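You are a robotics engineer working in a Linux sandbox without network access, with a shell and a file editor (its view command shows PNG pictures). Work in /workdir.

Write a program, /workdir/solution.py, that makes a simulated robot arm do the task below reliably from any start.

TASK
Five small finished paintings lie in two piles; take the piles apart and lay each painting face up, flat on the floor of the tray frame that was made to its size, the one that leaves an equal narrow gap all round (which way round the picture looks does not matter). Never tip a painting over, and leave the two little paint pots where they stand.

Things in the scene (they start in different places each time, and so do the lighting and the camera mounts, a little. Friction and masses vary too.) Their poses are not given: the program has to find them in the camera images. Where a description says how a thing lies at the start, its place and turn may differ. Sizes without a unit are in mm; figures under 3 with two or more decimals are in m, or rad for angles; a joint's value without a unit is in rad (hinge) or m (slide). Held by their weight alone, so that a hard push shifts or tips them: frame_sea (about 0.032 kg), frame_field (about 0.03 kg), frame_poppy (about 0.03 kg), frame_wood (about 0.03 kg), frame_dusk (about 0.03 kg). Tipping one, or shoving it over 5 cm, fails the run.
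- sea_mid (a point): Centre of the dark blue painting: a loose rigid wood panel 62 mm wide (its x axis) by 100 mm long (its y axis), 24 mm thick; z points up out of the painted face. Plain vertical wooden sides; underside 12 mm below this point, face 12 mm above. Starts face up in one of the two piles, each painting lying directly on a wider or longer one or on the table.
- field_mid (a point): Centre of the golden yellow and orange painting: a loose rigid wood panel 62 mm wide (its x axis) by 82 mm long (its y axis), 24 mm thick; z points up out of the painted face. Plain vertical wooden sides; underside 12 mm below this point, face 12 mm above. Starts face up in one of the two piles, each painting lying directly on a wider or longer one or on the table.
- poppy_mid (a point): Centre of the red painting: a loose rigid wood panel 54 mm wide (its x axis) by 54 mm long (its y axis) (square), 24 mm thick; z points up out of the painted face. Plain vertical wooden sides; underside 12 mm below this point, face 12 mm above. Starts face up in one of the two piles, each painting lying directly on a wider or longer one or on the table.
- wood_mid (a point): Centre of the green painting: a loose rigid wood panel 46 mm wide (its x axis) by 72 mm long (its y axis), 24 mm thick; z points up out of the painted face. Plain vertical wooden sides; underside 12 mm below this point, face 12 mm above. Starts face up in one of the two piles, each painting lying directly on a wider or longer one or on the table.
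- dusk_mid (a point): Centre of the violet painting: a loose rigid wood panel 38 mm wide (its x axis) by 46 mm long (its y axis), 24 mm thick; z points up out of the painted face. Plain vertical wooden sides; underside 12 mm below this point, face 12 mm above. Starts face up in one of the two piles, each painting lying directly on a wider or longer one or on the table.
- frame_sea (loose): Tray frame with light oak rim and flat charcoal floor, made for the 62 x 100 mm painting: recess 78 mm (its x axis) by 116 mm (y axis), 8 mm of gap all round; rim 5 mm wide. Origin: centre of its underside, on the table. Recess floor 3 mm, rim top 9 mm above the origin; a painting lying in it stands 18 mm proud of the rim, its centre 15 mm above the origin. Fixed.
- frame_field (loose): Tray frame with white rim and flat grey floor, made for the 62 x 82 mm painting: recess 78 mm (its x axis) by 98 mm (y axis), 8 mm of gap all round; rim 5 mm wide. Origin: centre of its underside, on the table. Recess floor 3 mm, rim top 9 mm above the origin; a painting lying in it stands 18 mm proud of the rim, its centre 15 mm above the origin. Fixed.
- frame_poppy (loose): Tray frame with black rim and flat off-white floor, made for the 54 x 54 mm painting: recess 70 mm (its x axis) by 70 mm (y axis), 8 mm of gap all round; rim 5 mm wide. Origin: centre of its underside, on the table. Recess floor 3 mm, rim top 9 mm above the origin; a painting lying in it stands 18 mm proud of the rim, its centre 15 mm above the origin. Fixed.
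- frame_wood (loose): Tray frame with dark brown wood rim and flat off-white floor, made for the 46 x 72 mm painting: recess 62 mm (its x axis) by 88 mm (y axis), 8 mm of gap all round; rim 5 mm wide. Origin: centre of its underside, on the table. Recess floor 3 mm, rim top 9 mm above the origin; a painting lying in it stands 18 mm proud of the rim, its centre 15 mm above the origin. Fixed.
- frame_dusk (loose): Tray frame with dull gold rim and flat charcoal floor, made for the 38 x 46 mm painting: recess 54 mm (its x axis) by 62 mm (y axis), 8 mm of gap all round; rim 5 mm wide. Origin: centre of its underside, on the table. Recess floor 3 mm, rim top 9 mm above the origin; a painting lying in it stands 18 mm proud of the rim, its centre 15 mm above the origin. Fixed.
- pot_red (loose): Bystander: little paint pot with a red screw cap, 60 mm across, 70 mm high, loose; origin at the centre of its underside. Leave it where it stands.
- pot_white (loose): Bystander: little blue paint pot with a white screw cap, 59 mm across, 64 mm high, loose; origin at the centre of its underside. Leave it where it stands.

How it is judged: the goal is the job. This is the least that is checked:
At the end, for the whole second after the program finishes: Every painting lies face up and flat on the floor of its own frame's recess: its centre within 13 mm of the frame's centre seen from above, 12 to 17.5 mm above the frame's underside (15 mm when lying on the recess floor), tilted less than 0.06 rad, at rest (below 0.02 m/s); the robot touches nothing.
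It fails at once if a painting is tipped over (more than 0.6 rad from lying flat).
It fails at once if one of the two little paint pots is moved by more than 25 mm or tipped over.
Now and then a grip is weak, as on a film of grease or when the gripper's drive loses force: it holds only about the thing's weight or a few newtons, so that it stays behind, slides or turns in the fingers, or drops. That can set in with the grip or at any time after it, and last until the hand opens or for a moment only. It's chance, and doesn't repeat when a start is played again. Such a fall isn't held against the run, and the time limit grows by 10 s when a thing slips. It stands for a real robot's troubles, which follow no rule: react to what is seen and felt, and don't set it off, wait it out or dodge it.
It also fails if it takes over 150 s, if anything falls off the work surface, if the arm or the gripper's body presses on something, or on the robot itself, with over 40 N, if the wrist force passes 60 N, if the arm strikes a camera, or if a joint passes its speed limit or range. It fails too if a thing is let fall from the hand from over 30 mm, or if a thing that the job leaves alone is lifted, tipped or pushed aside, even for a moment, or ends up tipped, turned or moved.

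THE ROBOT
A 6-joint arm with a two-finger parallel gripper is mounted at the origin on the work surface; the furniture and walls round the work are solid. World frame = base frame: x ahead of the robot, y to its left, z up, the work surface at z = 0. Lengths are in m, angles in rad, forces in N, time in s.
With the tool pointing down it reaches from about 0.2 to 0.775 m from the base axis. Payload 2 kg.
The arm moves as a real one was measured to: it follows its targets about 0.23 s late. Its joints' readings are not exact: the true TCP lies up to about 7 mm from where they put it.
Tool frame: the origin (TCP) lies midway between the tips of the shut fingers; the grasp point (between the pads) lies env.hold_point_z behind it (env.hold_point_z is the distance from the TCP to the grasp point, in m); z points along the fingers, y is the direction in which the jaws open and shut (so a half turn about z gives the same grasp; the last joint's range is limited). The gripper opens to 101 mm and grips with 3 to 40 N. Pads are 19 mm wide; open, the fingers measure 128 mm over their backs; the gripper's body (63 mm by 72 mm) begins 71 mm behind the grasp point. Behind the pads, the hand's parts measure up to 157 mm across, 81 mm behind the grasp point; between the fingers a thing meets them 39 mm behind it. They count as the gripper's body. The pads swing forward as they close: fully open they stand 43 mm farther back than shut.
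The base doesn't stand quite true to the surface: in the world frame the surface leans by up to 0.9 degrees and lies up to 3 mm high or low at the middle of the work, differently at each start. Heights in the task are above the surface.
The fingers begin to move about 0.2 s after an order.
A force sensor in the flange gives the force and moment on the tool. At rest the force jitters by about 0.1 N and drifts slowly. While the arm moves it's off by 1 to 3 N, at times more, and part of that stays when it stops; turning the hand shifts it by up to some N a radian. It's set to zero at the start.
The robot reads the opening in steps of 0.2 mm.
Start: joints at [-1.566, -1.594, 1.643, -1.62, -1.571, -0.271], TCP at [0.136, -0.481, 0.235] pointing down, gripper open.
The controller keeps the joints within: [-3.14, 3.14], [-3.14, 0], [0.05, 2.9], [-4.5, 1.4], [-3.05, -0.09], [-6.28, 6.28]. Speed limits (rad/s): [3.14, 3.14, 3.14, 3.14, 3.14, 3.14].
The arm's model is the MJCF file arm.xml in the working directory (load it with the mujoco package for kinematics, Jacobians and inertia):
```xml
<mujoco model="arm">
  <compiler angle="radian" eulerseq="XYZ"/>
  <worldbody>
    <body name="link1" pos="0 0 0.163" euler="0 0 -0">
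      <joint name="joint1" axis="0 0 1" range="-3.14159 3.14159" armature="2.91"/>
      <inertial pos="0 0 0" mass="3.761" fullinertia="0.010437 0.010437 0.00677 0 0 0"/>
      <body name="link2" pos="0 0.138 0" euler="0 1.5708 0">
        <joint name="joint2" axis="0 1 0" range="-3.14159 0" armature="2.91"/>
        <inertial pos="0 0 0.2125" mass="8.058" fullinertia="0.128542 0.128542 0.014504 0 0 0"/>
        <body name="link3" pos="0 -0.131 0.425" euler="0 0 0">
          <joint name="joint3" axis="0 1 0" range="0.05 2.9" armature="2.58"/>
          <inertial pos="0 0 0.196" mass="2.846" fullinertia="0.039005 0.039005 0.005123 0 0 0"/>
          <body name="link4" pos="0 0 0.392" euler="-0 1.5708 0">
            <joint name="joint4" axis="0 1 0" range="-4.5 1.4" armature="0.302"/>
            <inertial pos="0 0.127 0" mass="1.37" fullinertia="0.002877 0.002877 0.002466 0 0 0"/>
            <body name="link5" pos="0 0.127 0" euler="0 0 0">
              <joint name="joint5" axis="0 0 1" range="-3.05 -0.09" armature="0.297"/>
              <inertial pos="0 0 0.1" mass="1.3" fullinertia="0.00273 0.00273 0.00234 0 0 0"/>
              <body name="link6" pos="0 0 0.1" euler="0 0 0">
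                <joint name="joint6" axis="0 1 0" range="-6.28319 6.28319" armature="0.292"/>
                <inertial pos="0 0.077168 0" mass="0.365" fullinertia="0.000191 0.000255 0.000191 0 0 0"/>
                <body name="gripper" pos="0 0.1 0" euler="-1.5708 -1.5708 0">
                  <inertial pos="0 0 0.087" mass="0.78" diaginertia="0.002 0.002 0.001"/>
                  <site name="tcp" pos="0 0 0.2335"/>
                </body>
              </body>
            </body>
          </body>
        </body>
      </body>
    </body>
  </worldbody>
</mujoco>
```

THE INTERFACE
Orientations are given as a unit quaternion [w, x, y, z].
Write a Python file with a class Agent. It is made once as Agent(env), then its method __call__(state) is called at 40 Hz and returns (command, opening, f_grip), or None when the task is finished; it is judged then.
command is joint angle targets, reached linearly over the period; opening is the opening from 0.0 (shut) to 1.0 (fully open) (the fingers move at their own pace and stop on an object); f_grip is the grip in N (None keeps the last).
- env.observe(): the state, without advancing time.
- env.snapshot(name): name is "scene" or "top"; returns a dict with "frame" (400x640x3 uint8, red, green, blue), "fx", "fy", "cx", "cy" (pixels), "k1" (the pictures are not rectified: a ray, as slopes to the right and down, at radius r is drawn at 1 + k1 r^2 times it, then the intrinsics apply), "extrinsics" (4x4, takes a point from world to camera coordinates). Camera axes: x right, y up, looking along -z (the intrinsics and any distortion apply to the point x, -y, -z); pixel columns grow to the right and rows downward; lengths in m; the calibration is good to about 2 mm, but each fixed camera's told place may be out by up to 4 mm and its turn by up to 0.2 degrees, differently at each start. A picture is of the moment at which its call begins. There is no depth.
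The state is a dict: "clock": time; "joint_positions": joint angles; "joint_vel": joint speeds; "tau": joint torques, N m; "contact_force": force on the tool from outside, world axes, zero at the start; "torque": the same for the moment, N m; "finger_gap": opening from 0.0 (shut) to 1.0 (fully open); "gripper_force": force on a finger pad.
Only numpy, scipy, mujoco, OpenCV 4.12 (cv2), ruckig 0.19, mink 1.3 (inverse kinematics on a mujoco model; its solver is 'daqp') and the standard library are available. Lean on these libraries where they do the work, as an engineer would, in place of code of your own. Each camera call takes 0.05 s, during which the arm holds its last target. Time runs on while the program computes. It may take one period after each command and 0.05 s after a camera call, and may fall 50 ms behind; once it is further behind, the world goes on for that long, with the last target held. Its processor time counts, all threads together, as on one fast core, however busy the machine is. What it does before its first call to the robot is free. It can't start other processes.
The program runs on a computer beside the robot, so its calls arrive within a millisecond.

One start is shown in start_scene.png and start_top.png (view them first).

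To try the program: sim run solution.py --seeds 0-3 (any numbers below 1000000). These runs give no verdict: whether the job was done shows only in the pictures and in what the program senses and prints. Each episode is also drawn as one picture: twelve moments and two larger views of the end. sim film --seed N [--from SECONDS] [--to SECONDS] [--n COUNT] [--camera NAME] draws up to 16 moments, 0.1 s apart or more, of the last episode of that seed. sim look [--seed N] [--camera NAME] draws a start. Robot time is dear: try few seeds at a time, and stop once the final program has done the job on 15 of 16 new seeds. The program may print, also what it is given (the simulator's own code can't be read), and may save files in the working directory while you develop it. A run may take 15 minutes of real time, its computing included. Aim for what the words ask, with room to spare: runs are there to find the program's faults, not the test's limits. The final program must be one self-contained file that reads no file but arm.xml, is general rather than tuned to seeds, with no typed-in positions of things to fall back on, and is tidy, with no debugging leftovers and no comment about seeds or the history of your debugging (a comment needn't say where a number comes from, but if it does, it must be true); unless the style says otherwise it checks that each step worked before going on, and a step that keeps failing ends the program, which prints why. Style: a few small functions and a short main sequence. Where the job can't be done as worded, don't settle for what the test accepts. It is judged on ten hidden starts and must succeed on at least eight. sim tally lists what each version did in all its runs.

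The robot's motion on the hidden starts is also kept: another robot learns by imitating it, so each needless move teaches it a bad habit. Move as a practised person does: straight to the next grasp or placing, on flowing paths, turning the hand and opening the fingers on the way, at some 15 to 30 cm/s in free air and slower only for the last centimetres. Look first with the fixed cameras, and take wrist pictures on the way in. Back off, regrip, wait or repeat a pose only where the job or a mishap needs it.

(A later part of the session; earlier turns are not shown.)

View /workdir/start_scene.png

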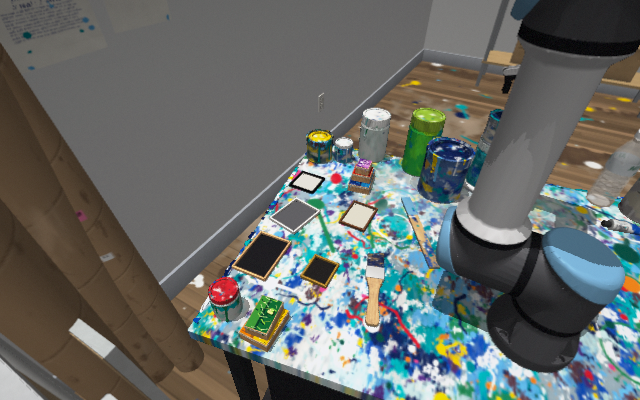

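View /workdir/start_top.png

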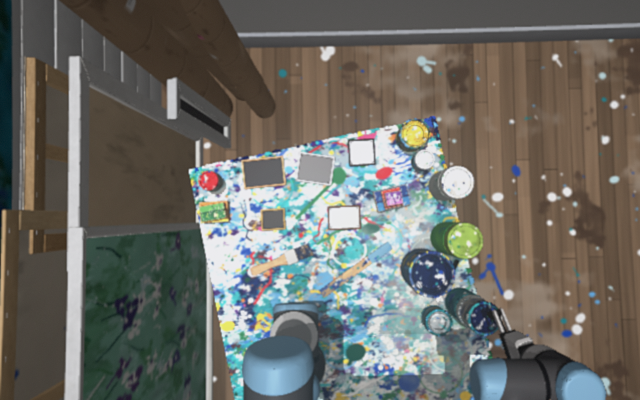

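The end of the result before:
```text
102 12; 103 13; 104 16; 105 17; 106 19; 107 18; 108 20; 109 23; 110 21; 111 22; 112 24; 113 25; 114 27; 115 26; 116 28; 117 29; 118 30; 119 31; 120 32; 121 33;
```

```bash
cd /workdir; mv logs/r*.pkl logs/old; sim run dev/wrap.py --seeds 109-111;  sim run dev/wrap.py --seeds 119
```

```text
seed 109: ran (28.69 s, 1.77 s of it while the program computed)
  peaks (forces smoothed over 0.04 s; joint_speed as a share of its limit): {'wrist_N': 23.77, 'joint_speed': 0.44}
  printed:
    survey dusk[ 0.2  1.6  3.  -0.1] poppy[ 0.5 -0.8  3.   0.3] wood[ 2.6 -2.3  3.   0.8] field[ 2.  -1.   3.   1.9] sea[0.5 3.7 3.  0.8] frames moved [0.1 0.8 0.5 0.5 0.1]
    all five paintings lie in their frames
    du [-0.2 -0.1] > [-0.1 -2.3] dz0.1; wo [-1.3  0.4] > [ 1.7 -0.2] dz0.2; po [-0.4 -0.6] > [-0.3 -0. ] dz-0.5; fi [-1.4  0.5] > [1.5 0.2] dz0.5; se [-2.4 -0.1] > [-0.  5.] dz0.1;
    logs/r3755055791.pkl
seed 110: ran (27.69 s, 1.84 s of it while the program computed)
  peaks (forces smoothed over 0.04 s; joint_speed as a share of its limit): {'wrist_N': 17.97, 'joint_speed': 0.54}
  printed:
    survey dusk[-2.3  1.7  3.   0.3] poppy[-1.5 -3.8  3.  -2.2] wood[-0.2  0.2  3.  -1.2] field[-0.1  1.4  3.  -0.6] sea[ 2.1 -0.8  3.   0.9] frames moved [1.5 0.1 0.7 0.5 1.5]
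    all five paintings lie in their frames
    du [-1.5  1.6] > [-1.3  2.5] dz-0.2; po [1.2 1.8] > [ 1.6 -1.1] dz0.2; wo [ 0.1 -0.1] > [0.3 2.3] dz0.2; fi [-1.2 -0.1] > [ 0.9 -0.6] dz-0.1; se [-1.8  0.6] > [2.4 2.9] dz0.7;
    logs/r3752280414.pkl
seed 111: ran (27.67 s, 1.87 s of it while the program computed)
  peaks (forces smoothed over 0.04 s; joint_speed as a share of its limit): {'wrist_N': 24.96, 'joint_speed': 0.25}
  printed:
    survey dusk[ 0.2 -0.1  3.  -1. ] poppy[ 2.1  1.   3.  -2. ] wood[ 1.  -0.8  3.   0.2] field[ 1.8 -2.7  3.   1.4] sea[ 0.1 -1.5  3.  -0.2] frames moved [0.5 1.4 0.3 1.3 0.3]
    all five paintings lie in their frames
    po [-0.2  0.7] > [0.2 2.4] dz-0.2; du [-0.5 -0.3] > [-0.   1.3] dz-0.2; wo [-0.5 -0.4] > [0.7 3.7] dz-0.1; se [-0.8 -0.1] > [ 1.1 -0.2] dz0.1; fi [-1.3  0.4] > [0.7 0. ] dz0.4;
    logs/r3752341226.pkl
seed 109 drawn, picture: /workdir/pics/film_56_109.png
seed 110 drawn, picture: /workdir/pics/film_56_110.png
seed 111 drawn, picture: /workdir/pics/film_56_111.png
3 run
seed 119: ran (28.04 s, 1.87 s of it while the program computed)
  peaks (forces smoothed over 0.04 s; joint_speed as a share of its limit): {'wrist_N': 23.39, 'joint_speed': 0.42}
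  printed:
    survey dusk[0.  0.3 3.  0.5] poppy[ 2.  -1.   3.   1.5] wood[0.4 0.7 3.  2.8] field[-0.6 -1.   3.   0.4] sea[0.4 0.8 3.  0.2] frames moved [0.6 0.6 0.6 0.5 0.6]
    all five paintings lie in their frames
    po [-1.5  1. ] > [0.7 0.2] dz0.8; fi [-1.   0.6] > [-0.4  0.3] dz-0.8; du [0.8 0. ] > [0.1 2.5] dz-0.8; wo [-0.2  0.2] > [0.5 2.2] dz0.1; se [-0.6  0.2] > [0.5 1.1] dz0.2;
    logs/r3799604314.pkl
seed 119 drawn, picture: /workdir/pics/film_57_119.png
1 run
```

```bash
cd /workdir; cat solution.py; cat > dev/plot.py <<'E'
import sys,pickle,numpy as np,cv2
rows=[]
for f in sys.argv[1:]:
    log,ev,shots=pickle.load(open(f,'rb'));im=np.full((420,1800,3),255,'u1')
    t=np.array([l[0]['clock'] for l in log]);m=np.array([l[2] for l in log]);v=np.linalg.norm(np.gradient(m[:,:3],t,axis=0),axis=1)
    def pl(x,y,c):cv2.polylines(im,[np.int32(np.c_[x,y])],False,c,1,cv2.LINE_AA)
    pl(t*38,400-v*1000,(255,0,0));pl(t*38,400-m[:,2]*1500,(0,0,255));pl(t*38,400-np.array([l[0]['finger_gap'] for l in log])*100,(0,150,0));pl(t*38,60-(m[:,3]+np.pi)*30,(0,0,0))
    pl(1420-m[:,1]*800,400-m[:,2]*1400,(0,0,255));pl(1420-m[:,1]*800,520-m[:,0]*800,(0,0,0));rows.append(im)
cv2.imwrite('dev/z.png',np.vstack(rows))
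E
python dev/plot.py logs/r3755055791.pkl logs/r3752280414.pkl logs/r3799604314.pkl
```

View /workdir/dev/z.png

View /workdir/pics/film_56_109.png

```text
"""Take two piles of paintings apart and lay each painting in its own tray frame.

Poses are (x, y, z, yaw) in the table's frame: the robot's frame, tilted and raised so
that the work surface is z = 0. A painting's z is that of its underside and its yaw that
of its width. The hand's z is that of the TCP and its yaw the direction of its jaws.
"""
import itertools
from collections import deque

import cv2
import mink
import mujoco
import numpy as np
import ruckig
from scipy.interpolate import BPoly, CubicSpline
from scipy.optimize import least_squares, minimize
from scipy.spatial.transform import Rotation

cv2.setNumThreads(1)

# The things. Paintings are listed smallest first, the order in which they hide one another.
SIZE = {"dusk": (0.038, 0.046), "poppy": (0.054, 0.054), "wood": (0.046, 0.072),
        "field": (0.062, 0.082), "sea": (0.062, 0.100)}
HUE = {"dusk": (290, 28), "poppy": (2, 16), "wood": (120, 32), "field": (42, 24),
       "sea": (214, 18), "side": (32, 13), "blue": (205, 30)}   # centre and half width, degrees
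RIM_IS_LIGHTER = {"dusk": True, "poppy": False, "wood": False, "field": True, "sea": True}
POTS = [("poppy", None, 0.070), ("white", "blue", 0.064)]  # colour of cap, colour of body, height
POT_RADIUS = 0.030
THICK, GAP, RIM, RIM_TOP, FLOOR = 0.024, 0.008, 0.005, 0.009, 0.003

# The hand and its motion.
DT = 0.025
STROKE, FINGER, PAD = 0.101, 0.014, 0.019       # full opening, finger thickness, pad width
GRIP = 12.0
DEPTH = 0.015                                   # how far the pads reach down a painting's sides
ROOM = 0.024                                    # opening beyond the painting's width
SQUEEZE = 0.005                                 # opening ordered short of the painting's width
SPEED, TOUCH_SPEED = 0.28, 0.014
TOUCH_ZONE = 0.004                              # the floor is felt for this far above and below
CLEARANCE = 0.014
DANGLE = 0.022                                  # how much lower a painting may hang once it has slid
LEAD = 0.115                                    # the arm's slowest time constant, as measured
LOOKOUT = (0.28, 0.15)                          # x and z at which the hand hides nothing
MAX_TRIES = 4

# Plan views cover the arm's reach in front of the robot.
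CELL = 0.002
PLAN = np.stack(np.meshgrid(np.arange(0.15, 0.75, CELL), np.arange(-0.45, 0.45, CELL),
                            indexing="ij"), -1).astype(np.float32)
NUDGE = np.diag([0.003, 0.003, 0.003, 0.08])    # first steps of a search in x, y, z and yaw
UP = np.array([0, 0, 1, 0])


class Failure(Exception):
    """The job cannot go on."""


class Mishap(Exception):
    """A step went wrong; a fresh look and another try may mend it."""


# ---------------------------------------------------------------- geometry

def heading(yaw):
    return np.array([np.cos(yaw), np.sin(yaw), 0, 0])


def nearest_turn(yaw, near, period):
    return near + (yaw - near + period / 2) % period - period / 2


def hand_turn(yaw, near, period):
    """The nearest equivalent yaw for the hand that keeps the last joint well inside its range."""
    yaw = nearest_turn(yaw, near, period)
    from_middle = yaw + np.pi / 2
    return yaw - period * np.sign(from_middle) if abs(from_middle) > 1.5 * np.pi else yaw


def symmetry(name):
    """The smallest turn after which a painting fits its frame again."""
    return np.pi / 2 if SIZE[name][0] == SIZE[name][1] else np.pi


def recess(name):
    return np.array(SIZE[name]) + 2 * GAP


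def placed(points, poses):
    """Local points (n, 3) at each of the poses (m, 4), as an (m, n, 3) array."""
    x, y, z, yaw = np.atleast_2d(poses).astype(np.float32).T[:, :, None]
    u, v, w = points.astype(np.float32).T
    cos, sin = np.cos(yaw), np.sin(yaw)
    return np.stack([x + cos * u - sin * v, y + sin * u + cos * v, z + w], -1)


def beyond(points, size, pose):
    """How far points lie outside a rectangle, seen from above (negative inside)."""
    along = np.stack([heading(pose[3])[:2], heading(pose[3] + np.pi / 2)[:2]], 1)
    return (np.abs((points[..., :2] - pose[:2]) @ along) - np.divide(size, 2)).max(-1)


def grid(xs, ys, zs):
    return np.array(list(itertools.product(xs, ys, zs)))


def spread(length, step):
    """Centres of equal pieces, about a step long, of a length centred on zero."""
    n = max(round(length / step), 1)
    return ((np.arange(n) + 0.5) / n - 0.5) * length


def box(width, length, bottom, top):
    return grid((-width / 2, width / 2), (-length / 2, length / 2), (bottom, top))


def slab(width, length, z):
    return grid(np.linspace(-width / 2, width / 2, 5), np.linspace(-length / 2, length / 2, 5), [z])


def edges(width, length, zs, step, shorter=0.0):
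    """Points along the +x, -x, +y and -y edges of a rectangle, one array for each."""
    xs, ys = spread(width - shorter, step), spread(length - shorter, step)
    return ([grid([s * width / 2], ys, zs) for s in (1, -1)]
            + [grid(xs, [s * length / 2], zs) for s in (1, -1)])


def ring(radius):
    return np.array([radius * heading(a)[:3] for a in spread(2 * np.pi, np.pi / 12)])


def rigid(rotvec, shift, about):
    """4x4 transform: a turn about a point, then a shift."""
    T = np.eye(4)
    T[:3, :3] = Rotation.from_rotvec(rotvec).as_matrix()
    T[:3, 3] = about + shift - T[:3, :3] @ about
    return T


# ---------------------------------------------------------------- cameras

def ramp(x, low, high):
    return np.clip((x - low) / (high - low), 0, 1)


def without_glare(image):
    """The picture less its veil of glare, which shows in how light the darkest nearby colour is."""
    darkest = cv2.erode(np.minimum.reduce(cv2.split(image)), np.ones((35, 35)))
    veil = np.clip(cv2.blur(darkest, (21, 21)) - 20, 0, 80)
    return np.maximum(image - veil[..., None], 0)


class View:
    """A picture from one camera, and which of its pixels still count."""

    def __init__(self, env, camera, extrinsics=None):
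        self.camera, self.shot = camera, env.snapshot(camera)
        self.image = self.shot["frame"].astype(np.float32)
        self.hsv = cv2.split(cv2.cvtColor(without_glare(self.image), cv2.COLOR_RGB2HSV))
        self.clear = np.ones(self.image.shape[:2], np.float32)
        self.mount(self.shot["extrinsics"] if extrinsics is None else extrinsics)

    def mount(self, extrinsics):
        self.extrinsics = extrinsics.astype(np.float32)
        self.origin = np.linalg.inv(extrinsics)[:3, 3]

    def project(self, points):
        fx, fy, cx, cy, k1 = (float(self.shot[key]) for key in ("fx", "fy", "cx", "cy", "k1"))
        p = points.astype(np.float32) @ self.extrinsics[:3, :3].T + self.extrinsics[:3, 3]
        x, y = -p[..., 0] / p[..., 2], p[..., 1] / p[..., 2]
        scale = 1 + k1 * (x * x + y * y)
        return fx * x * scale + cx, fy * y * scale + cy

    def sample(self, image, points):
        return cv2.remap(image, *self.project(points), cv2.INTER_LINEAR)

    def plan(self, image, z):
        """The image as seen from straight above, were everything at height z."""
        return self.sample(image, np.dstack([PLAN, np.full(PLAN.shape[:2], z, np.float32)]))

    def hide(self, points, pose):
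        """Stop counting the pixels covered by a convex body."""
        outline = cv2.convexHull(np.stack(self.project(placed(points, pose)[0]), -1))
        cv2.fillConvexPoly(self.clear, np.int32(outline * 16), 0, shift=4)

    def evidence(self, material):
        """+1 where the colour is the material's, -1 where it is not, 0 where hidden."""
        hue, sat, value = self.hsv
        fit = ramp(sat, 0.08, 0.2)
        if material == "white":                 # in sun or shade: colourless, and the lightest thing near
            lightest = cv2.dilate(value, np.ones((5, 5)))
            return (2 * (1 - fit) * ramp(value / (lightest + 1), 0.65, 0.85) - 1) * self.clear
        centre, half = HUE[material]
        off = np.abs(hue - centre)
        fit *= ramp(np.minimum(off, 360 - off), half + 4, half - 4)
        if material in ("field", "side"):       # one hue, but the paint is purer or, under glare, stronger
            purity = (0.58, 0.7) if self.camera == "scene" else (0.3, 0.46)
            vivid = np.maximum(ramp(sat, *purity), ramp(sat * value, 90, 110))
            fit *= vivid if material == "field" else 1 - vivid
        elif material == "sea":
            fit *= ramp(sat, 0.25, 0.45)
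        return (2 * fit - 1) * self.clear


def table_matches(top, scene, frames):
    """Where patches of the table's paint splashes lie in each of the two plan views."""
    plans = [cv2.GaussianBlur(v.plan(v.image, 0.0), (0, 0), blur) for v, blur in ((top, 0.5), (scene, 1.1))]
    a, b = [p - cv2.blur(p, (15, 15)) for p in plans]
    framed = np.any([beyond(PLAN, recess(name), pose) < 0.025 for name, pose in frames.items()], 0)
    half, slack, pairs = 10, 9, []
    far = half + slack
    for i, j in itertools.product(*[range(far, n - far, 16) for n in framed.shape]):
        if framed[i, j]:
            continue
        match = cv2.matchTemplate(b[i - far:i + far + 1, j - far:j + far + 1],
                                  a[i - half:i + half + 1, j - half:j + half + 1], cv2.TM_CCORR_NORMED)
        _, best, _, (col, row) = cv2.minMaxLoc(match)
        if best > 0.85 and 0 < row < 2 * slack and 0 < col < 2 * slack:
            before, after = match[[row - 1, row], [col, col - 1]], match[[row + 1, row], [col, col + 1]]
            shift = np.array([row, col]) - slack + (before - after) / (2 * (before + after - 2 * best))
            pairs.append([PLAN[i, j], PLAN[i, j] + shift * CELL])
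    if len(pairs) < 20:
        raise Failure("the two cameras' pictures of the table do not match")
    return np.pad(np.array(pairs), ((0, 0), (0, 0), (0, 1))).transpose(1, 0, 2)


def calibrate(views, frames):
    """Find the likeliest camera errors and table lean that make the two views agree.

    Remounts the views in the table's frame and returns the table-to-robot transform.
    """
    seen = table_matches(*views, frames)
    middle = np.append(PLAN.mean((0, 1)), 0)
    sigma = np.array(2 * ([0.0017] * 3 + [0.002] * 3) + [0.007, 0.007, 0.0018])

    def transforms(x):
        p = x * sigma
        table = rigid([p[12], p[13], 0], [0, 0, p[14]], middle)
        return table, [np.linalg.inv(table) @ rigid(p[k:k + 3], p[k + 3:k + 6], view.origin)
                       for k, view in zip((0, 6), views)]

    def residuals(x):
        hits = []
        for T, view, points in zip(transforms(x)[1], views, seen):
            origin, rays = T[:3, :3] @ view.origin + T[:3, 3], (points - view.origin) @ T[:3, :3].T
            hits.append((origin - rays * origin[2] / rays[:, 2:])[:, :2])
        miss = (hits[0] - hits[1]) / 0.001
        return np.append(miss / (1 + 2 * (miss ** 2).sum(1, keepdims=True)) ** 0.25, x)

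    table, fixes = transforms(least_squares(residuals, np.zeros(15), xtol=1e-3, ftol=1e-4).x)
    for view, fix in zip(views, fixes):
        view.mount(view.shot["extrinsics"] @ np.linalg.inv(fix))
    return table


# ---------------------------------------------------------------- finding things

def peaks(views, material, z, width, count):
    """Poses at which both views show a patch of a colour, of about this width, at height z."""
    both = np.minimum(*[view.plan(evidence, z) for view, evidence in zip(views, material)])
    cells = round(width / CELL)
    patch = cv2.blur(both, (cells, cells)) - cv2.blur(both, (2 * cells, 2 * cells))
    found = []
    for _ in range(count):
        col, row = cv2.minMaxLoc(patch)[3]
        found.append(np.array([*PLAN[row, col], z, 0]))
        cv2.circle(patch, (col, row), cells, -1e9, -1)
    return found


def scan(score, starts, reach, step, turns):
    """The best pose on a coarse grid round each of the starts, best first."""
    shifts = np.arange(-reach, reach + step / 2, step)
    moves = np.insert(grid(shifts, shifts, turns), 2, 0, axis=1)
    scores = np.array([score(start + moves) for start in starts])
    return [starts[i] + moves[scores[i].argmax()] for i in np.argsort(-scores.max(1))]


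def polish(score, pose, moves):
    """Climb to the best pose along the given moves; returns it and its score."""
    simplex = np.vstack([np.zeros(len(moves)), np.eye(len(moves))])
    fit = minimize(lambda x: -score(pose + x @ moves)[0], simplex[0], method="Nelder-Mead",
                   options={"initial_simplex": simplex, "xatol": 0.08, "fatol": 1, "maxfev": 120})
    return pose + fit.x @ moves, -fit.fun


def painting_score(name, views, step):
    """Function of poses: how well the face, its outline and the wooden sides fit (-1 to 1)."""
    width, length = SIZE[name]
    face = grid(spread(width - 0.003, step), spread(length - 0.003, step), [THICK])
    border = np.vstack([edge for out in spread(0.005, step) + 0.001
                        for edge in edges(width + 2 * out, length + 2 * out, [THICK], step)])
    weights = np.r_[np.full(len(face), 0.7 / len(face)), np.full(len(border), -0.3 / len(border))]
    sides = edges(width, length, spread(THICK - 0.006, step) + THICK / 2, step)
    ends = np.cumsum([0] + [len(side) for side in sides])
    flat, sides = np.vstack([face, border]), np.vstack(sides)
    colour = [view.evidence(name) for view in views]
    scene, timber = views[-1], views[-1].evidence("side")

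    def score(poses):
        poses = np.atleast_2d(poses)
        points = placed(flat, poses)
        painted = np.mean([view.sample(e, points) @ weights for view, e in zip(views, colour)], 0)
        to_camera = scene.origin[:2] - poses[:, :2]
        angle = np.arctan2(to_camera[:, 1], to_camera[:, 0]) - poses[:, 3]
        facing = np.maximum(np.cos(angle[:, None] - np.pi * np.array([0, 1, 0.5, -0.5])), 0)
        wooden = np.add.reduceat(scene.sample(timber, placed(sides, poses)), ends[:-1], axis=1)
        return 0.7 * painted + 0.3 * (wooden * facing).sum(1) / (facing @ np.diff(ends))

    return score


def resting_height(pose, frames):
    """The nearest height at which a painting could lie flat at this place."""
    base = FLOOR * any(beyond(pose, recess(name), frame) < 0 for name, frame in frames.items())
    return base + THICK * max(round((pose[2] - base) / THICK), 0)


def shows_face(name, views, colour, pose):
    """Does clearly more of the face at this pose show the painting's colour than not?"""
    face = placed(grid(*[spread(side - 0.004, 0.002) for side in SIZE[name]], [THICK]), pose)
    return np.mean([view.sample(evidence, face) for view, evidence in zip(views, colour)]) > 0.02


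def find_painting(name, views, frames, hints, least_fit):
    """Pose of a painting, looked for at the hints and at patches of its colour; None if unseen."""
    colour = [view.evidence(name) for view in views]
    starts = hints + [peak - THICK * UP for layer in (1, 2, 3)
                      for peak in peaks(views, colour, layer * THICK, 0.9 * SIZE[name][0], 2)]
    rough = scan(painting_score(name, views, 0.007), starts, 0.015, 0.006, spread(symmetry(name), np.pi / 12))
< truncated lines 330-493 >
...ing(self, hand):
        """The first painting of a short, safe order of work, or None when all are in place."""
        todo = [name for name in SIZE if not self.is_seated(name)]
        if not todo:
            return None
        barred = {(b, a) for a, b in itertools.permutations(todo, 2) if self.must_precede(a, b)}
        orders = [order for order in itertools.permutations(todo)
                  if barred.isdisjoint(itertools.combinations(order, 2))]
        if not orders:
            raise Failure("the remaining paintings are in one another's way")

        risky = {(b, a) for a, b in itertools.permutations(todo, 2) if self.passes_over(a, b)}

        def cost(order):
            stops = [hand] + [place[name] for name in order for place in (self.paintings, self.frames)]
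            travel = np.linalg.norm(np.diff(stops, axis=0)[:, :2], axis=1).sum()
            return travel + 0.3 * len(risky.intersection(itertools.combinations(order, 2)))

        return min(orders, key=cost)[0]

    def clearance(self, points, skip=None):
        """Least distance from the points to any thing but the painting to skip."""
        solids = [(SIZE[name], pose, pose[2] + THICK) for name, pose in self.paintings.items() if name != skip]
        solids += [(recess(name) + 2 * RIM, pose, RIM_TOP) for name, pose in self.frames.items()]
        gaps = [np.maximum(beyond(points, size, pose), points[..., 2] - top) for size, pose, top in solids]
        gaps += [np.maximum(np.linalg.norm(points[..., :2] - pot[:2], axis=-1) - POT_RADIUS, points[..., 2] - pot[2])
                 for pot in self.pots]
        return np.min(gaps, initial=np.inf)

    def grasp(self, name, hand):
        """Hand pose and width for a grasp with room for the fingers, turning the hand little."""
        pose, options = self.paintings[name], []
        for width, turn in zip(SIZE[name], (0, np.pi / 2)):
            if width + ROOM / 2 < STROKE:
                yaw = hand_turn(pose[3] + turn, hand[3], np.pi)
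                grasp = np.array([*pose[:2], pose[2] + THICK - DEPTH - retraction(width), yaw])
                fingers = np.vstack(hand_parts(width + ROOM)) - [0, 0, 0.005]
                room = min(self.clearance(placed(fingers, grasp), skip=name), 0.004)
                options.append((-room, width, abs(yaw - hand[3]), grasp))
        _, width, _, grasp = min(options, key=lambda option: option[:3])
        return grasp, width

    def route(self, start, goal, body):
        """The lowest arch from start to goal on which the body's points clear everything."""
        high = max(start[2], goal[2])
        least = 0 if len(self.pots) == len(POTS) else 0.07      # an unseen pot may stand anywhere
        for extra in np.arange(least, 0.15, 0.005):
            # A hand that is well above the things stays up there; otherwise it lifts at both ends.
            over = [end + UP * (extra + (high - end[2] if high > 0.12 else 0.038)) for end in (start, goal)]
            curve = BPoly(np.array([start, over[0], over[0], over[1], over[1], goal])[:, None], [0, 1])
            path = curve(np.linspace(0, 1, 60))
            away = np.min([np.linalg.norm(path[:, :2] - end[:2], axis=1) for end in (start, goal)], 0) > 0.004
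            if self.clearance(placed(body, path[away])) > CLEARANCE:
                return path
        raise Failure("found no clear way for the hand")


# ---------------------------------------------------------------- the robot

def retraction(opening):
    """How far the fingertips stand behind the TCP: they swing on 55 mm links."""
    link, shut = 0.055, 0.06
    return link * (np.cos(shut) - np.cos(np.arcsin(np.sin(shut) + min(opening, STROKE) / (2 * link))))


def droop(pose):
    """The measured average of where the hand truly is, less where the joints put it."""
    x, y = pose[:2]
    return np.array([-0.007 * x - 0.004 * y, 0.004 * x - 0.007 * y, -0.004, 0])


def hand_parts(opening):
    """Corners of the two fingers and of the linkage and body above them."""
    tips = retraction(opening)
    fingers = [box(FINGER, PAD, tips, tips + 0.04) + [side * (opening + FINGER) / 2, 0, 0] for side in (1, -1)]
    return fingers + [box(opening + 0.06, PAD, tips + 0.04, 0.1), box(0.072, 0.063, 0.07, 0.3)]


class Robot:
    """Turns hand poses into joint targets. Its generators yield once per control period."""

    def __init__(self, state):
        model = mujoco.MjModel.from_xml_path("arm.xml")
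        self.target, self.actual = mink.Configuration(model), mink.Configuration(model)
        self.task = mink.FrameTask("tcp", "site", position_cost=1.0, orientation_cost=1.0)
        self.state, self.command, self.opening = state, state["joint_positions"], STROKE
        self.target.update(self.command)
        self.table = np.eye(4)
        self.offset = np.zeros(4)               # the hand's further error, as the cameras show it
        self.pose = np.zeros(4)                 # the pose last ordered
        self.forces = deque(maxlen=12)

    def sense(self, state):
        self.state = state
        self.forces.append(state["contact_force"][2])

    def gap(self):
        return self.state["finger_gap"] * STROKE

    def presses(self):
        """Do the pads press as ordered? The force falls when a thing slides between them."""
        return self.state["gripper_force"] > 0.6 * GRIP

    def push(self):
        """Upward force that has only just set in; the sensor's slow drift is left out."""
        return self.forces[-1] - np.median(self.forces)

    def measured_pose(self):
        self.actual.update(self.state["joint_positions"])
        T = np.linalg.inv(self.table) @ self.actual.get_transform_frame_to_world("tcp", "site").as_matrix()
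        yaw = nearest_turn(np.arctan2(T[1, 1], T[0, 1]), self.pose[3], 2 * np.pi)
        return np.append(T[:3, 3], yaw) + droop(T[:3, 3]) + self.offset

    def aim(self, pose, lead=LEAD):
        """Order a pose, running ahead of the motion to make up for part of the arm's lag."""
        self.pose, T = pose, np.eye(4)
        T[:3, :3] = np.array([heading(pose[3] + np.pi / 2)[:3], heading(pose[3])[:3], [0, 0, -1]]).T
        T[:3, 3] = (pose - droop(pose) - self.offset)[:3]
        self.task.set_target(mink.SE3.from_matrix(self.table @ T))
        before = self.target.q
        for _ in range(3):
            self.target.integrate_inplace(mink.solve_ik(self.target, [self.task], DT, "daqp", damping=1e-8), DT)
        self.command = self.target.q + lead / DT * (self.target.q - before)

    def centre_on(self, seen):
        """The jaws draw a thing to their middle, so where it is seen shows where the hand truly is."""
        jaws = heading(self.pose[3])
        error = jaws * (jaws @ (seen - self.pose))
        self.offset, self.pose = self.offset + error, self.pose + error

    def halt(self, rise=0.0):
        """Go no lower than the hand is now, or rise a little, and coast to a stop."""
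        pose = self.pose.copy()
        pose[2] = max(pose[2], self.measured_pose()[2] + rise)
        self.aim(pose, lead=0)

    def follow(self, path, end_speed=0.0):
        """Run along a path with smooth changes of speed, yielding the share of it done."""
        lengths = np.r_[0, np.cumsum(np.linalg.norm(np.diff(path, axis=0) * [1, 1, 1, 0.15], axis=1))]
        curve = CubicSpline(lengths, path)
        limits, timing = ruckig.InputParameter(1), ruckig.Trajectory(1)
        limits.current_position, limits.target_position = [0.0], [lengths[-1]]
        limits.target_velocity, limits.max_velocity, limits.max_jerk = [end_speed], [SPEED], [5.0]
        limits.max_acceleration, limits.min_acceleration = [0.8], [-0.5]
        ruckig.Ruckig(1).calculate(limits, timing)
        for t in np.linspace(0, timing.duration, int(timing.duration / DT) + 2)[1:]:
            done = timing.at_time(t)[0][0]
            self.aim(curve(done))
            yield done / lengths[-1]

    def creep(self, height):
        """Go on straight down to a height, slowly enough to stop on a touch."""
        while self.pose[2] > height:
            self.aim(self.pose - TOUCH_SPEED * DT * UP)
            yield 1.0

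    def wait_until(self, condition, timeout):
        """Hold still until the condition is met; returns whether it was."""
        self.command, deadline = self.target.q, self.state["clock"] + timeout
        while not condition() and self.state["clock"] < deadline:
            yield
        return condition()


# ---------------------------------------------------------------- the steps of the job

def move_empty(robot, scene, goal, opening, closing=None):
    """Take the empty hand to a pose, setting the fingers on the way and on arrival."""
    body = np.vstack([slab(gap + 2 * FINGER, PAD, retraction(gap)) for gap in (opening, robot.opening)])
    for share in robot.follow(scene.route(robot.pose, goal, body)):
        if closing and np.linalg.norm(robot.pose - goal) < 0.002:
            robot.opening = closing
        elif share > 0.2:
            robot.opening = opening
        if share > 0.2 and robot.push() > 12:
            robot.halt(rise=0.005)
            robot.opening = opening
            raise Mishap("the hand struck something")
        yield


def grip(robot, scene, name, width):
    """Close the fingers on a painting; returns whether they press on it firmly."""
    robot.opening = width - SQUEEZE
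    yield from robot.wait_until(lambda: robot.presses() and robot.gap() < width + 0.002, 1.0)
    if not -SQUEEZE / 2 < robot.gap() - width < 0.01:           # one that lies askew feels wider
        yield from let_go(robot, 0.006)
        raise Mishap(f"the fingers did not close on the {name} painting")
    pose, jaws = scene.paintings[name], heading(robot.pose[3])
    seen = scene.glance(name, pose, robot.pose, width) if scene.lies_flat(name) else None
    if seen is not None:
        robot.centre_on(seen)
    scene.paintings[name] = pose + jaws * (jaws @ (robot.pose - pose))
    return robot.presses()


def convey(robot, name, width, path, floor, wary):
    """Follow a path with a painting, then creep down until it touches, at about hand height floor.

    If wary, stops as soon as the painting is felt to slide. Returns whether it arrived.
    """
    steps = robot.follow(path, TOUCH_SPEED) if len(path) > 1 else ()
    for share in itertools.chain(steps, robot.creep(floor - 1.5 * TOUCH_ZONE)):
        if robot.gap() < width - SQUEEZE / 2:
            robot.halt(rise=0.01)
            yield from let_go(robot, 0.006)
            raise Mishap(f"the {name} painting slipped from the fingers")
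        if wary and not robot.presses():
            robot.halt()
            return False
        if share > 0.5 and robot.measured_pose()[2] < path[-1, 2] + 0.015 and robot.push() > 4:
            break
        yield
    robot.halt()
    return True


def carry(robot, scene, name, width):
    """Lay the gripped painting in its frame; returns False if it had to be set back down."""
    start, pose, frame = robot.pose, scene.paintings.pop(name), scene.frames[name]
    turn = hand_turn(start[3] + frame[3] - pose[3], start[3], symmetry(name)) - start[3]
    seat = np.array([*frame[:2], FLOOR, pose[3] + turn])
    goal = start + seat - pose
    body = np.vstack([placed(slab(*SIZE[name], 0), pose - start)[0], *hand_parts(width)[:2]])
    path = scene.route(start, goal + TOUCH_ZONE * UP, body)
    square = robot.gap() < width + 0.002                        # else it must settle in the fingers
    if not (yield from convey(robot, name, width, path, goal[2], wary=square)):
        if np.linalg.norm(robot.pose - start) < 0.8 * DEPTH:
            yield from robot.follow(np.linspace(robot.pose, start))
            scene.paintings[name] = pose
            return False
        print(f"{robot.state['clock']:.1f} s: the {name} painting slides in the fingers; going on with care")
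        path = robot.pose[None]
        if np.linalg.norm((robot.pose - goal)[:2]) > 0.002:
            yield from robot.wait_until(lambda: robot.gap() < width - SQUEEZE / 2, 0.15)
            path = scene.route(robot.pose, goal + DANGLE * UP, body - DANGLE * UP[:3])
        yield from convey(robot, name, width, path, goal[2], wary=False)
    scene.paintings[name] = seat
    return True


def let_go(robot, by):
    """Open the fingers, and wait until they have opened by so much."""
    width = robot.gap()
    robot.opening = min(width + ROOM, STROKE)
    if not (yield from robot.wait_until(lambda: robot.gap() > min(width + by, STROKE - 0.002), 1.5)):
        raise Failure("the fingers do not open")


def transfer(robot, scene, name):
    """Fetch a painting, lay it in its frame and check that it lies there."""
    grasp, width = scene.grasp(name, robot.pose)
    yield from move_empty(robot, scene, grasp, min(width + ROOM, STROKE), closing=width - SQUEEZE)
    for _ in range(MAX_TRIES):
        if (yield from grip(robot, scene, name, width)) and (yield from carry(robot, scene, name, width)):
            break
        print(f"{robot.state['clock']:.1f} s: weak grip on the {name} painting; gripping again")
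        yield from let_go(robot, 0.006)
    else:
        raise Failure(f"cannot get a firm grip on the {name} painting")
    yield from let_go(robot, 0.003)
    seen = scene.glance(name, scene.paintings[name], robot.pose, robot.gap())
    if seen is None or scene.gap_to_rim(name, seen) < -0.001:
        raise Mishap(f"the {name} painting may not lie in its frame")
    robot.centre_on(seen)


def step_back_and_look(robot, scene):
    """Draw the hand out of the cameras' way, towards the base, and survey the table."""
    x, z = LOOKOUT
    goal = np.array([x, np.clip(robot.pose[1], -0.12, 0.0), z, robot.pose[3]])
    yield from move_empty(robot, scene, goal, robot.opening)
    scene.survey()


def job(env, robot):
    scene = Scene(env)
    robot.table = scene.table
    robot.pose = robot.measured_pose()
    tries = dict.fromkeys(SIZE, 0)
    while name := scene.next_painting(robot.pose):
        tries[name] += 1
        if tries[name] > MAX_TRIES:
            raise Failure(f"the {name} painting is still not in its frame after {MAX_TRIES} tries")
        try:
            yield from transfer(robot, scene, name)
            if scene.next_painting(robot.pose):
                continue
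        except Mishap as mishap:
            print(f"{robot.state['clock']:.1f} s: {mishap}; looking again")
        yield from step_back_and_look(robot, scene)
    print("all five paintings lie in their frames")


class Agent:
    def __init__(self, env):
        self.robot = Robot(env.observe())
        self.steps = job(env, self.robot)

    def __call__(self, state):
        self.robot.sense(state)
        try:
            next(self.steps)
        except StopIteration:
            return None
        except (Failure, Mishap) as reason:
            print(f"giving up: {reason}")
            return None
        return self.robot.command, self.robot.opening / STROKE, GRIP
```

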